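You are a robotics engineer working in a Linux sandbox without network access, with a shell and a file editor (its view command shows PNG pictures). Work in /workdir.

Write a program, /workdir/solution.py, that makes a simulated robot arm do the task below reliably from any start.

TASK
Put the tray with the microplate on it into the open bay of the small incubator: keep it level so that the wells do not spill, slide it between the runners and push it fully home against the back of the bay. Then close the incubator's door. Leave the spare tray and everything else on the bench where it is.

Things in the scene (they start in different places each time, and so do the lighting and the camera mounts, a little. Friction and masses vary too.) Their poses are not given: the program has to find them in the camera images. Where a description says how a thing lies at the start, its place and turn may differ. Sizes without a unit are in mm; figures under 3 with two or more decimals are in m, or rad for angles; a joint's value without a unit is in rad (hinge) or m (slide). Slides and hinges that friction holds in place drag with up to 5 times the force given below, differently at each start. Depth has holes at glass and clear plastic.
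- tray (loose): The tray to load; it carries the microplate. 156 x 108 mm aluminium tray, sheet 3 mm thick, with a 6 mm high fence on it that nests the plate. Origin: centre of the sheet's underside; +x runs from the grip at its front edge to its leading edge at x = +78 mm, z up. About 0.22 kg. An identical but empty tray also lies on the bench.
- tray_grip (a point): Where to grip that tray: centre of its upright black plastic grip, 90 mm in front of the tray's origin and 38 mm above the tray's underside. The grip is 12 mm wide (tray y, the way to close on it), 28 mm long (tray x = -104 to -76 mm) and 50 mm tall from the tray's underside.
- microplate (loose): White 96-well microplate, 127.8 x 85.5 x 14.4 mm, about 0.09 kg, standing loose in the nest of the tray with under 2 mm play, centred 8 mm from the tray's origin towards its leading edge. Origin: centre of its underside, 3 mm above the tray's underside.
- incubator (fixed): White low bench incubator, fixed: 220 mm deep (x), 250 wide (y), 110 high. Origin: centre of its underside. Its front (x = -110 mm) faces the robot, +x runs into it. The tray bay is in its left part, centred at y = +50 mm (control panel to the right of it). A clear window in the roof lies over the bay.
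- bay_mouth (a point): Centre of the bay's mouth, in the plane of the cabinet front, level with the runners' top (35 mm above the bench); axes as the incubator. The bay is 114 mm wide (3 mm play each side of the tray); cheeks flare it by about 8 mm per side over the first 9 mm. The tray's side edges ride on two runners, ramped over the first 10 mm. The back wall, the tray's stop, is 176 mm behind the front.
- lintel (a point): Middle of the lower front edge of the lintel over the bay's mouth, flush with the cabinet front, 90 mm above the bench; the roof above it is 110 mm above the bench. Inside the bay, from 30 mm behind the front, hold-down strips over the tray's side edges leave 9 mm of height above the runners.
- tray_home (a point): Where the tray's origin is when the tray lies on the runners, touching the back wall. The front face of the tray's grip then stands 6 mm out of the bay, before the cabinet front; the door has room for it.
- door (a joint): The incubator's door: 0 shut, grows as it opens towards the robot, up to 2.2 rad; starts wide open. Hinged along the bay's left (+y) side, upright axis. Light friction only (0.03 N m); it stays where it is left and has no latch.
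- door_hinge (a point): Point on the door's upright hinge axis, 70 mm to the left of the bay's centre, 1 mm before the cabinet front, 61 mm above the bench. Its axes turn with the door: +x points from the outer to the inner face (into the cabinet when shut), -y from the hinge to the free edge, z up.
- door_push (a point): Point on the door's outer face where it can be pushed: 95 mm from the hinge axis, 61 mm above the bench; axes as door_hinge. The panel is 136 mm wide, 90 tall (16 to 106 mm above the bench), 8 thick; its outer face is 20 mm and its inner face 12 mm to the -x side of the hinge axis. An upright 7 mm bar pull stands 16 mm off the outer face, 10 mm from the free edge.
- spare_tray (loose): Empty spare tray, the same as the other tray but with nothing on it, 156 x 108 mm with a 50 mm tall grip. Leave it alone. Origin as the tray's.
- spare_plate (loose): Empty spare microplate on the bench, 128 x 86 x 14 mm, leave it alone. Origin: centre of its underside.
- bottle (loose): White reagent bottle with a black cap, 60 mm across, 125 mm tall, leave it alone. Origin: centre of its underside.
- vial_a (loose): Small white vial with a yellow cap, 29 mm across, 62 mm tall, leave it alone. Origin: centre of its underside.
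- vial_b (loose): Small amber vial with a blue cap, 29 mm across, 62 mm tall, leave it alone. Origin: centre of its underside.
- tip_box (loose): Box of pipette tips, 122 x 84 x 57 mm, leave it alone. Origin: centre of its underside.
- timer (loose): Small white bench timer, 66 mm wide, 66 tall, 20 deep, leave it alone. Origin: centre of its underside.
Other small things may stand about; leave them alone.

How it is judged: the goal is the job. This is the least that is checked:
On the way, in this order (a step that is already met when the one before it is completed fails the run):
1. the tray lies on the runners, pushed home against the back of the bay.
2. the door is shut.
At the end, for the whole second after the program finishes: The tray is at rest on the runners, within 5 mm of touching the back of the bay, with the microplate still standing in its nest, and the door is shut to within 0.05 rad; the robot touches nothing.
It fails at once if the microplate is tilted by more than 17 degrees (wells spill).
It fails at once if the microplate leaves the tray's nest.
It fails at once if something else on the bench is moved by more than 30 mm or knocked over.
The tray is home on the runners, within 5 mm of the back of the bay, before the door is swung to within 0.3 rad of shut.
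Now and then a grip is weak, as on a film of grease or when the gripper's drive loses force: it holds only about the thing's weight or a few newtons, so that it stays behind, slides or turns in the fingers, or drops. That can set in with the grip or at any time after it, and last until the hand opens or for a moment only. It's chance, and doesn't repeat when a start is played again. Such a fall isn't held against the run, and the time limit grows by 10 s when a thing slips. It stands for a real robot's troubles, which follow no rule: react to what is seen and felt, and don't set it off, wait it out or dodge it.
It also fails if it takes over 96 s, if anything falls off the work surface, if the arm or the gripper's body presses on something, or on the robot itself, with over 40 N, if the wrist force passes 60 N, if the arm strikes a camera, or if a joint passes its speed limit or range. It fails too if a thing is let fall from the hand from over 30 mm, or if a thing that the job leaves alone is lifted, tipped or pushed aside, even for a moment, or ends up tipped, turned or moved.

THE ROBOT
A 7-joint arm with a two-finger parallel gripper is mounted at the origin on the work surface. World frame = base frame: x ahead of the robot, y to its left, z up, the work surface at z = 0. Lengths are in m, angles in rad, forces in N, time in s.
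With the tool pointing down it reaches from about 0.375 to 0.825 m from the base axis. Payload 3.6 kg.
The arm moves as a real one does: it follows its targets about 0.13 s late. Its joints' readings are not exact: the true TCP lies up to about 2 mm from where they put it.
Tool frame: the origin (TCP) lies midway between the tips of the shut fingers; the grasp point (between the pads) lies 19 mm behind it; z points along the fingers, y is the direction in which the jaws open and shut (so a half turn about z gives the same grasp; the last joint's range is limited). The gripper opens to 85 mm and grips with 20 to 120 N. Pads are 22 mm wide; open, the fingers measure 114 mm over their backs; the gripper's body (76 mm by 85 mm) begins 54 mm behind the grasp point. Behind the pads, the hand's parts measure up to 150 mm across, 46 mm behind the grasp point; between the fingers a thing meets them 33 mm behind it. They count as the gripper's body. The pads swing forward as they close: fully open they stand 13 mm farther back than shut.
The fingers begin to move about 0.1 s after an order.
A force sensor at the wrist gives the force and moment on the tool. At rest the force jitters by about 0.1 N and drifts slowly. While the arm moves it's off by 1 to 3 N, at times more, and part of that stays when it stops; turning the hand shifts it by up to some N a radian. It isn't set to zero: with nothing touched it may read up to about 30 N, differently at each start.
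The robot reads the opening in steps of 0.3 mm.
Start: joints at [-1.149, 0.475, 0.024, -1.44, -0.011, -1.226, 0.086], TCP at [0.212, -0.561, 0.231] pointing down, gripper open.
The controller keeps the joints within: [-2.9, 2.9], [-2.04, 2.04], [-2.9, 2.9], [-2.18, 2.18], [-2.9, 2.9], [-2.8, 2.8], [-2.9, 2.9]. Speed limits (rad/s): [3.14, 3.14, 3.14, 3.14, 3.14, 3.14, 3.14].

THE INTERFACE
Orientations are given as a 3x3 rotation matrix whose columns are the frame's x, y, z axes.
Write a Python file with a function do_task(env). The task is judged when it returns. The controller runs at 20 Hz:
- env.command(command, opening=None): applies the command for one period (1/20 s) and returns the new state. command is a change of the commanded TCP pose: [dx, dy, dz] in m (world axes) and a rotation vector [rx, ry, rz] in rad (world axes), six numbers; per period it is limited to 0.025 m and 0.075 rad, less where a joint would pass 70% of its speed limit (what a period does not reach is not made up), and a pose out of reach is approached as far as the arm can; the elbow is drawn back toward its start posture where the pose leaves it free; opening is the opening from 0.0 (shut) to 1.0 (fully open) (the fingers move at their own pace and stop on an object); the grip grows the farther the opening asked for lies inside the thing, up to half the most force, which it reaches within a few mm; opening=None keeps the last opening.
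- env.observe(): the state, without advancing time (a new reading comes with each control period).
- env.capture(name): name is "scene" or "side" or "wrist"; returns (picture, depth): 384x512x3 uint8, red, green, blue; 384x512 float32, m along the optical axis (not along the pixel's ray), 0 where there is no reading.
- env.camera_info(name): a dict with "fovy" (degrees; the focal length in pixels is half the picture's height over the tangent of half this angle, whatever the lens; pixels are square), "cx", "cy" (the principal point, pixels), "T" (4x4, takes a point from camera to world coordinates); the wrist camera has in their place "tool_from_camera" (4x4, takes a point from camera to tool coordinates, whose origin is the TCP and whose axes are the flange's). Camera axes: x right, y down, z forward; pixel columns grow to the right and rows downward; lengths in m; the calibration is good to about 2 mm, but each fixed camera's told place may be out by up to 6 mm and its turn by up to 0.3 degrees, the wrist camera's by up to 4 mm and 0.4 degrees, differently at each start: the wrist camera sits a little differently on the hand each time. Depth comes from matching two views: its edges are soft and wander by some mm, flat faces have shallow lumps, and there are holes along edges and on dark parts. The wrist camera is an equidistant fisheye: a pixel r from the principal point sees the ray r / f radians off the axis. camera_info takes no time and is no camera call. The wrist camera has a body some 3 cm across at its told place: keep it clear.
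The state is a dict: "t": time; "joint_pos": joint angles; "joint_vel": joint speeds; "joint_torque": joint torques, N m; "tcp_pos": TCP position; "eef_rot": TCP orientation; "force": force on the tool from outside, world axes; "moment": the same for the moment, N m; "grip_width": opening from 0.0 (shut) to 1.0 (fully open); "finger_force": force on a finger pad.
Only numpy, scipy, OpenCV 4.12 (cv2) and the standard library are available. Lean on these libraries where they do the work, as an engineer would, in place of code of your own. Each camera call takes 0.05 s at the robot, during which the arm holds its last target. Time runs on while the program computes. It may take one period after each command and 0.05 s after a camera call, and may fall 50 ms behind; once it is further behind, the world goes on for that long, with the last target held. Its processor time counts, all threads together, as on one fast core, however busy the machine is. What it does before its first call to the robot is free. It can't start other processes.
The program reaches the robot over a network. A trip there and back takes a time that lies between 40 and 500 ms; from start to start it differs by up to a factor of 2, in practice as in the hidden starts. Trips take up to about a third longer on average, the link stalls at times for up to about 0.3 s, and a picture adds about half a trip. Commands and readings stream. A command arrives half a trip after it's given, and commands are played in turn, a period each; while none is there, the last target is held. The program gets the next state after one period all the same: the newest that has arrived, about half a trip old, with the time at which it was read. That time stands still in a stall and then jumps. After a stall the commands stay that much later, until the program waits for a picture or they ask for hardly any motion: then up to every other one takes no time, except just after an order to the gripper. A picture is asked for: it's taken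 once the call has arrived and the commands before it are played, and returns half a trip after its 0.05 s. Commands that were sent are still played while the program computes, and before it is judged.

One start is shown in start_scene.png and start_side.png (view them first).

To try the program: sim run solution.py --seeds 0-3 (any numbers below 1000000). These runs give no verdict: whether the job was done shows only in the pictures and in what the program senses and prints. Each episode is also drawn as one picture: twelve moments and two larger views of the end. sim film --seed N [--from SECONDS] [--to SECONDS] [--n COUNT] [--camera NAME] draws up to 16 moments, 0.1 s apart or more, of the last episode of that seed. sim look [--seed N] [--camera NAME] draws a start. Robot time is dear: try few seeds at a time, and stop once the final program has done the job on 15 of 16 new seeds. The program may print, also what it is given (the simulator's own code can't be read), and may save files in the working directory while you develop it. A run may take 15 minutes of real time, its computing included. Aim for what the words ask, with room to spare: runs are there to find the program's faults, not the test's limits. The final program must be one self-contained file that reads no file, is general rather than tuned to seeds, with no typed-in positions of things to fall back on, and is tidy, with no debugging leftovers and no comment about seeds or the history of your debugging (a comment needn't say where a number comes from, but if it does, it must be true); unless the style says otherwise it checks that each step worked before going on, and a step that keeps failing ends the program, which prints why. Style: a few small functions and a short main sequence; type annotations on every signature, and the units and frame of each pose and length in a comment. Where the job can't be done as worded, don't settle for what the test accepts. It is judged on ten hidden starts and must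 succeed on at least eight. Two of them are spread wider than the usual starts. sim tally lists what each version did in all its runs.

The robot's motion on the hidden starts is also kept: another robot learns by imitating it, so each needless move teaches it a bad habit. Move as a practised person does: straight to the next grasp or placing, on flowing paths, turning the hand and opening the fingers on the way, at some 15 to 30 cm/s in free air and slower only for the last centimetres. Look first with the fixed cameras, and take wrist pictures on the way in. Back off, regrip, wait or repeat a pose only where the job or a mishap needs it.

View /workdir/start_scene.png

View /workdir/start_side.png

```bash
cd /workdir; ls -la; sim --help; sim run --help; sim look --help; sim film --help; python -c "import numpy, scipy, cv2; print(numpy.__version__, scipy.__version__, cv2.__version__)"; nproc; python -c "import matplotlib"
```

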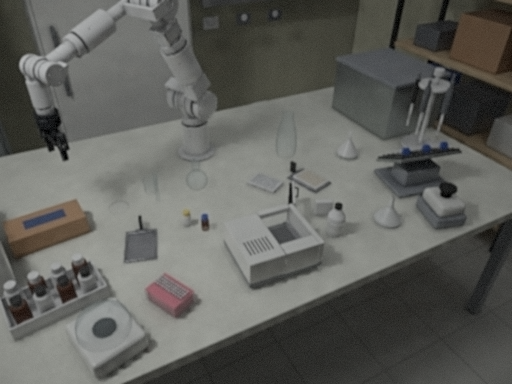

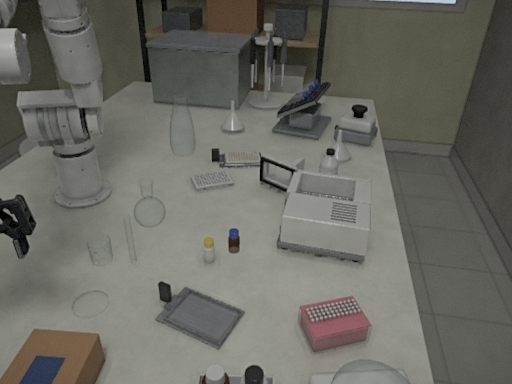

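```text
total 516
drwxr-xr-x  3 agent agent   4096 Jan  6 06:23 .
drwxr-xr-x 23 root  root    4096 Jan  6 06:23 ..
drwxr-xr-x  2 agent agent   4096 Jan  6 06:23 pics
-rw-r--r--  1 agent agent 265083 Jan  1  1970 start_scene.png
-rw-r--r--  1 agent agent 247667 Jan  1  1970 start_side.png
usage: sim [-h] {run,look,film,tally} ...

positional arguments:
  {run,look,film,tally}

options:
  -h, --help            show this help message and exit
usage: sim run [-h] [--seeds SEEDS] [--film] program

positional arguments:
  program

options:
  -h, --help     show this help message and exit
  --seeds SEEDS
  --film
usage: sim look [-h] [--seed SEED] [--camera CAMERA]

options:
  -h, --help       show this help message and exit
  --seed SEED
  --camera CAMERA
usage: sim film [-h] [--seed SEED] [--from START] [--to STOP] [--n N]
                [--camera CAMERA]

options:
  -h, --help       show this help message and exit
  --seed SEED
  --from START
  --to STOP
  --n N
  --camera CAMERA
2.3.5 1.16.1 4.12.0
4
Traceback (most recent call last):
  File "<string>", line 1, in <module>
    import matplotlib
ModuleNotFoundError: No module named 'matplotlib'
```

```bash
cd /workdir; mkdir -p data dev; cat > dev/grab.py <<'E'
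import numpy as np, pickle, time, os
def do_task(env):
    d={}
    s=env.observe(); d['state']=s
    for n in ('scene','side','wrist'):
        d[n]=env.capture(n)+(env.camera_info(n),)
        print(n, env.observe()['t'])
    d['scene2']=env.capture('scene'); d['side2']=env.capture('side')
    k=len([f for f in os.listdir('data') if f.startswith('g')])
    pickle.dump(d,open('data/g%d_%d.pkl'%(k,os.getpid()),'wb'))
    print(s); print([d[n][2] for n in ('scene','side','wrist')])
E
sim run dev/grab.py --seeds 0; ls data pics; sim tally
```

```text
seed 0: ran (2.16 s)
  peaks (forces smoothed over 0.04 s; joint_speed as a share of its limit): {'wrist_N': 0.01, 'joint_speed': 0.0}
  printed:
    scene 0.1333
    side 0.3
    wrist 0.475
    {'t': 0.0, 'joint_pos': array([-1.15086058,  0.47553952,  0.02656745, -1.4404114 , -0.00816045,
           -1.22445472,  0.08468237]), 'joint_vel': array([-2.32255490e-03, -1.47307058e-03, -2.17565837e-03,  1.82348560e-04,
            1.30286526e-03,  3.94400553e-03, -7.99356709e-05]), 'joint_torque': array([-1.95280431e-01, -4.83165043e+01, -2.32051879e+00,  1.89919752e+01,
           -1.22793914e+00,  6.45293133e-02,  3.83200531e-03]), 'tcp_pos': array([ 0.21355932, -0.56120523,  0.23088589]), 'eef_rot': array([[ 3.54180187e-01, -9.35165751e-01,  4.62752107e-03],
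           [-9.35176695e-01, -3.54180800e-01,  7.13738908e-04],
           [ 9.71514933e-04, -4.58034204e-03, -9.99989038e-01]]), 'force': array([  6.63326742,  12.98150945, -21.75885064]), 'moment': array([ 0.42536766, -0.01515796,  0.11867608]), 'finger_force': 0.0, 'grip_width': 0.9990632318501169}
    [{'fovy': 48.36728784321366, 'cx': 253.37190480751326, 'cy': 195.10118140381542, 'T': array([[ 0.47811768,  0.54480155, -0.68890838,  1.59817721],
           [ 0.8782872 , -0.29310153,  0.37776063, -0.57999422],
           [ 0.00388447, -0.78567344, -0.61862925,  1.01706441],
           [ 0.        ,  0.        ,  0.        ,  1.        ]])}, {'fovy': 49.78552038959851, 'cx': 256.2189025102772, 'cy': 186.91190065105806, 'T': array([[ 0.98830426,  0.08514842, -0.12650865,  0.71098102],
           [ 0.15224697, -0.50365538,  0.85038352, -0.98930855],
           [ 0.00869205, -0.85969821, -0.51072834,  0.66266163],
           [ 0.        ,  0.        ,  0.        ,  1.        ]])}, {'fovy': 64.42920974999612, 'cx': 254.5302314168895, 'cy': 191.3516299886193, 'tool_from_camera': array([[ 4.94664735e-04, -9.58501513e-01, -2.85087014e-01,
             7.31610690e-02],
           [ 9.99999547e-01,  7.05947997e-04, -6.38358475e-04,
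            -5.05680373e-03],
           [ 8.13124170e-04, -2.85086569e-01,  9.58501428e-01,
            -1.42627678e-01],
           [ 0.00000000e+00,  0.00000000e+00,  0.00000000e+00,
             1.00000000e+00]])}]
1 run
data:
g0_891.pkl

pics:
version 1, dev/grab.py: 1 runs, on seeds 0; peak wrist force 0 N, highest fall 0 mm, largest shift of a thing to be left alone 0 mm
The program as it stands hasn't run.
```

```bash
cd /workdir; sed -i 's/    print(s); print.*//; s/        print(n, env.*//' dev/grab.py; for s in 1 2 3 4 5 6 7 8 9 10 11; do sim run dev/grab.py --seeds $s | head -1; done; ls data pics; sim look --seed 1; sim look --seed 1 --camera wrist; sim look --seed 1 --camera foo
```

```text
seed 1: ran (2.02 s)
seed 2: ran (2.18 s)
seed 3: ran (2.18 s)
seed 4: ran (2.16 s)
seed 5: ran (2.07 s)
seed 6: ran (2.05 s)
seed 7: ran (1.99 s)
seed 8: ran (2.17 s)
seed 9: ran (2.09 s)
seed 10: ran (2.22 s)
seed 11: ran (2.07 s)
data:
g0_891.pkl
g10_3151.pkl
g11_3375.pkl
g1_1135.pkl
g2_1359.pkl
g3_1583.pkl
g4_1807.pkl
g5_2031.pkl
g6_2255.pkl
g7_2479.pkl
g8_2703.pkl
g9_2927.pkl

pics:
picture: /workdir/pics/look_1.png
picture: /workdir/pics/look_2.png
refused: cameras: scene, side, wrist
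```

```bash
cd /workdir; for f in data/g*_*.pkl; do mv $f ${f%_*}.pkl; done; cat > dev/mont.py <<'E'
import pickle,numpy as np,cv2
for n in ('scene','side'):
    ims=[pickle.load(open(f'data/g{i}.pkl','rb'))[n][0] for i in range(12)]
    m=np.vstack([np.hstack(ims[i*3:i*3+3]) for i in range(4)])
    cv2.imwrite(f'pics/m_{n}.png',m[:,:,::-1])
E
python dev/mont.py
```

View /workdir/pics/m_scene.png

View /workdir/pics/m_side.png

View /workdir/pics/look_2.png

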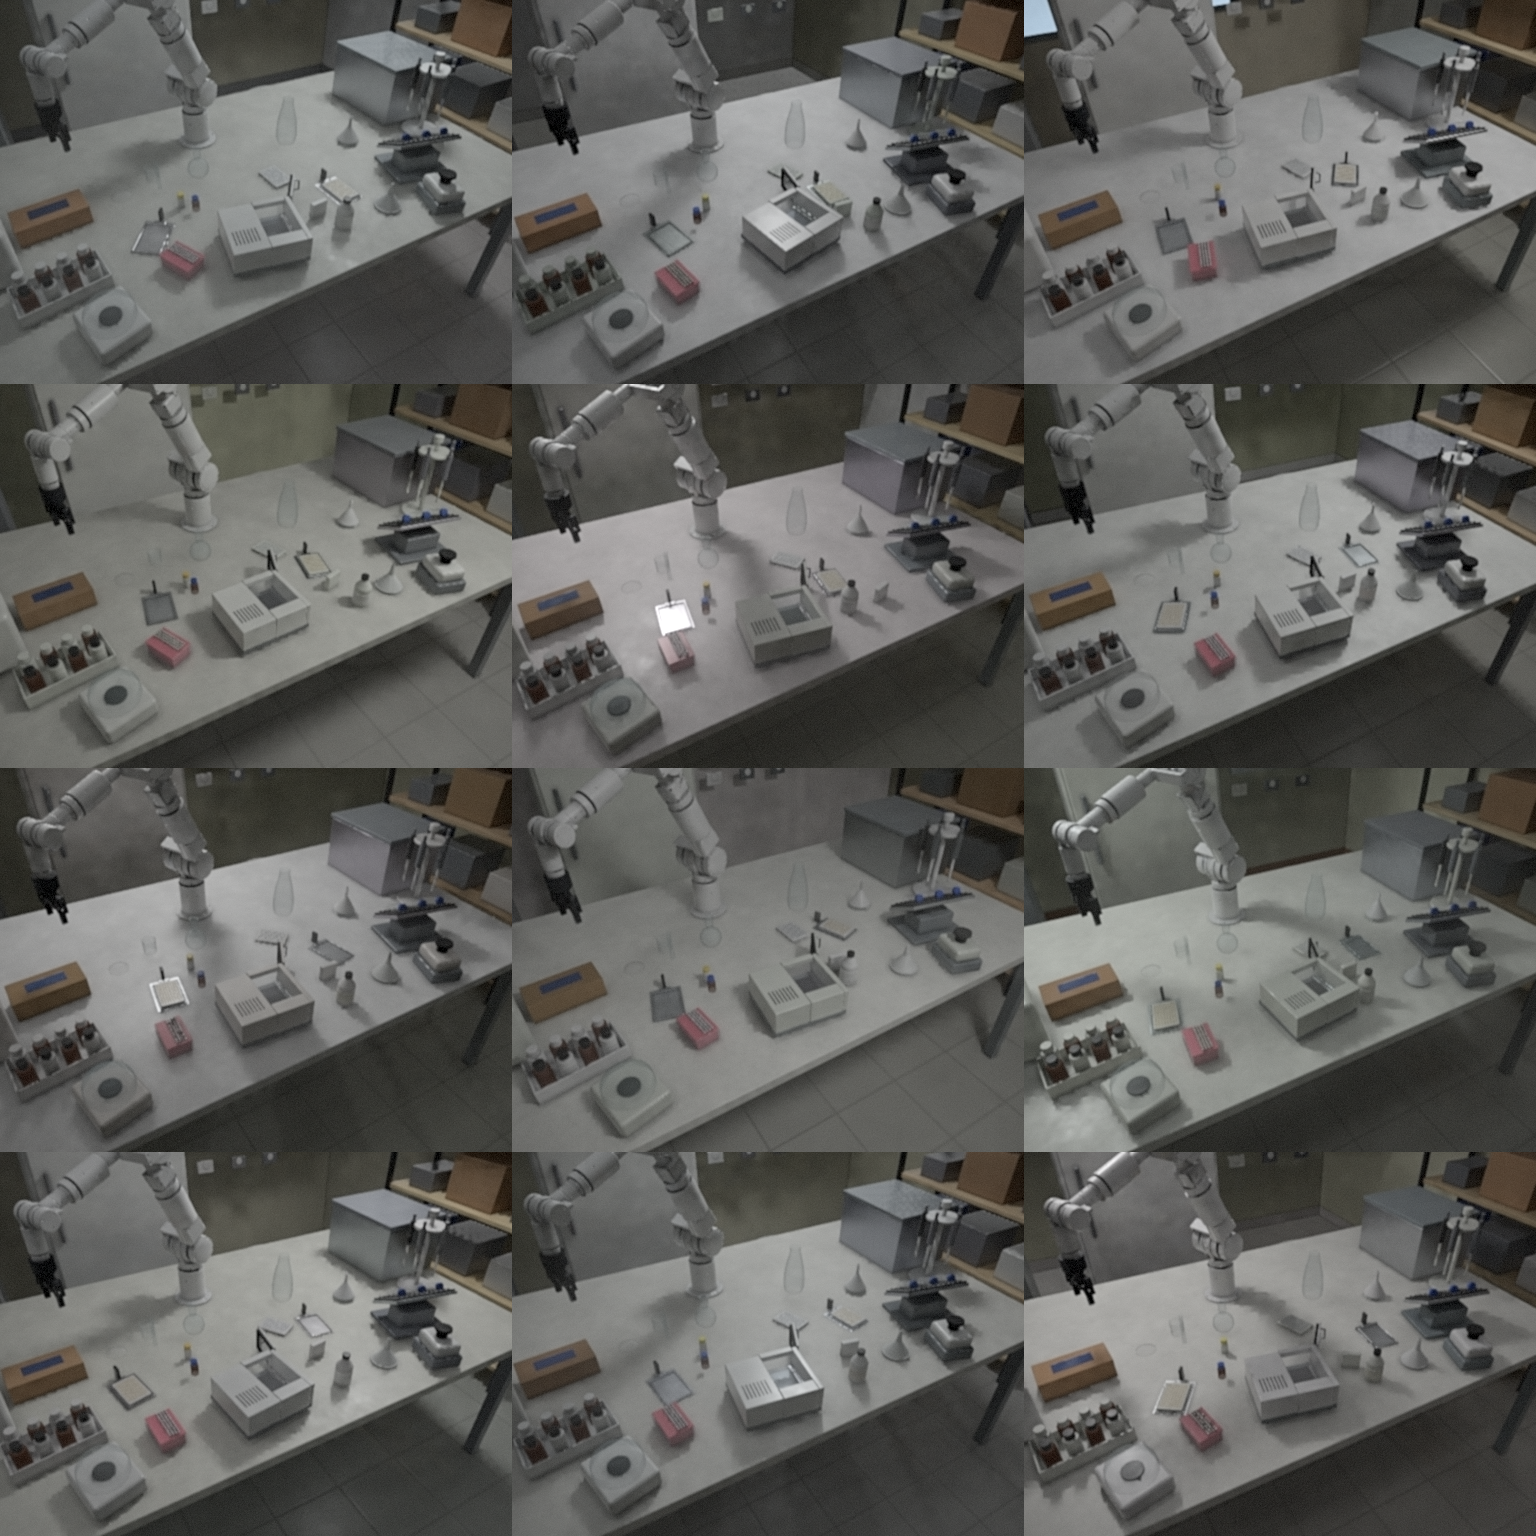

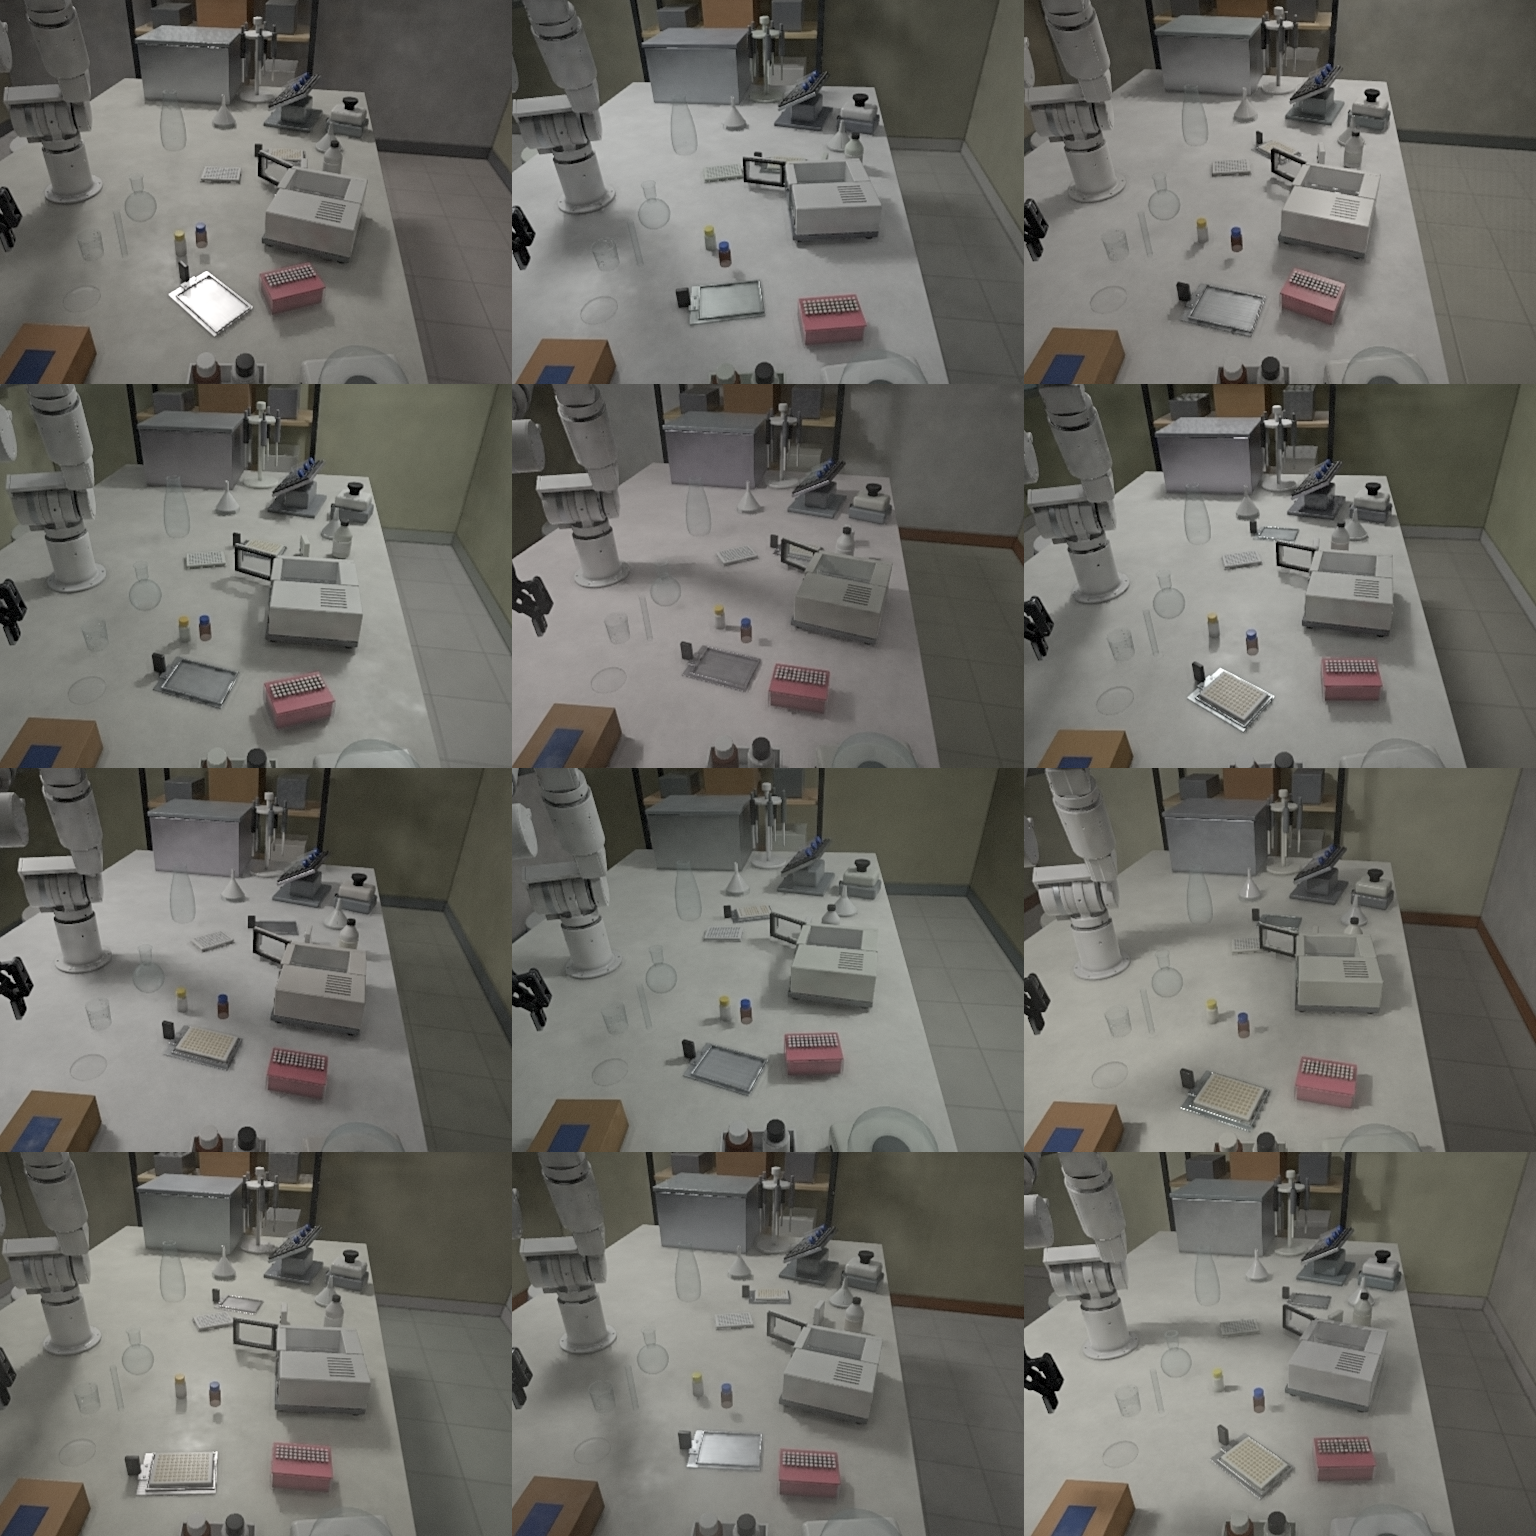

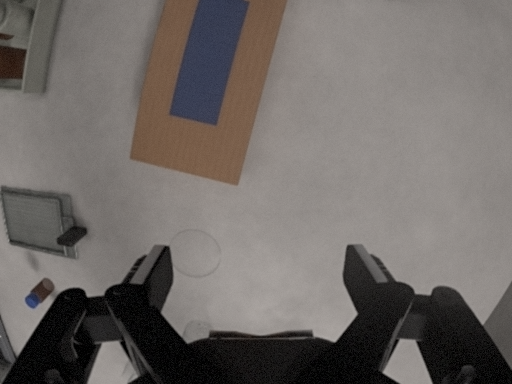

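```bash
cd /workdir; cat > dev/util.py <<'E'
import pickle,numpy as np,cv2
def cloud(img,dep,info,T=None):
    h,w=dep.shape; f=h/2/np.tan(np.radians(info['fovy'])/2)
    u,v=np.meshgrid(np.arange(w),np.arange(h))
    x=(u-info['cx'])/f; y=(v-info['cy'])/f
    if 'T' in info: T=info['T']
    else:
        r=np.hypot(x,y)+1e-9; k=np.tan(r)/r; x=x*k;y=y*k
    P=np.stack([x*dep,y*dep,dep],-1)@T[:3,:3].T+T[:3,3]
    return P,dep>0
def top(P,ok,img,x0=0.1,x1=1.0,y0=-.65,y1=.65,res=.002,zmax=.14,r=1):
    p=P[ok];c=img[ok]; m=p[:,2]<.25; p=p[m];c=c[m]; o=np.argsort(p[:,2]);p=p[o];c=c[o]
    H=int((x1-x0)/res);W=int((y1-y0)/res)
    A=np.zeros((H,W,3),np.uint8);B=A.copy()
    cm=cv2.applyColorMap(np.clip((p[:,2]+.01)/zmax*255,0,255).astype(np.uint8)[:,None],cv2.COLORMAP_TURBO)[:,0]
    i=((x1-p[:,0])/res).astype(int);j=((y1-p[:,1])/res).astype(int)
    m=(i>=0)&(i<H-r)&(j>=0)&(j<W-r)
    for a in range(r+1):
      for b in range(r+1):
        A[i[m]+a,j[m]+b]=c[m][:,::-1];B[i[m]+a,j[m]+b]=cm[m]
    return A,B
E
cat > dev/v1.py <<'E'
import sys; sys.path.insert(0,'dev')
from util import *
d=pickle.load(open(f'data/g{sys.argv[1]}.pkl','rb'))
rows=[]
for n in('scene','side'):
    P,ok=cloud(*d[n]); rows.append(np.hstack(top(P,ok,d[n][0])))
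cv2.imwrite('pics/a.png',np.vstack(rows))
rows=[]
for n in('scene','side'):
    P,ok=cloud(*d[n]); z=cv2.applyColorMap(np.clip((P[...,2]+.02)/.14*255,0,255).astype(np.uint8),cv2.COLORMAP_TURBO); z[~ok]=0
    rows.append(np.hstack([d[n][0][:,:,::-1],z]))
cv2.imwrite('pics/b.png',cv2.resize(np.vstack(rows),None,fx=1.8,fy=1.8,interpolation=cv2.INTER_NEAREST))
E
python dev/v1.py 1
```

View /workdir/pics/a.png

View /workdir/pics/b.png

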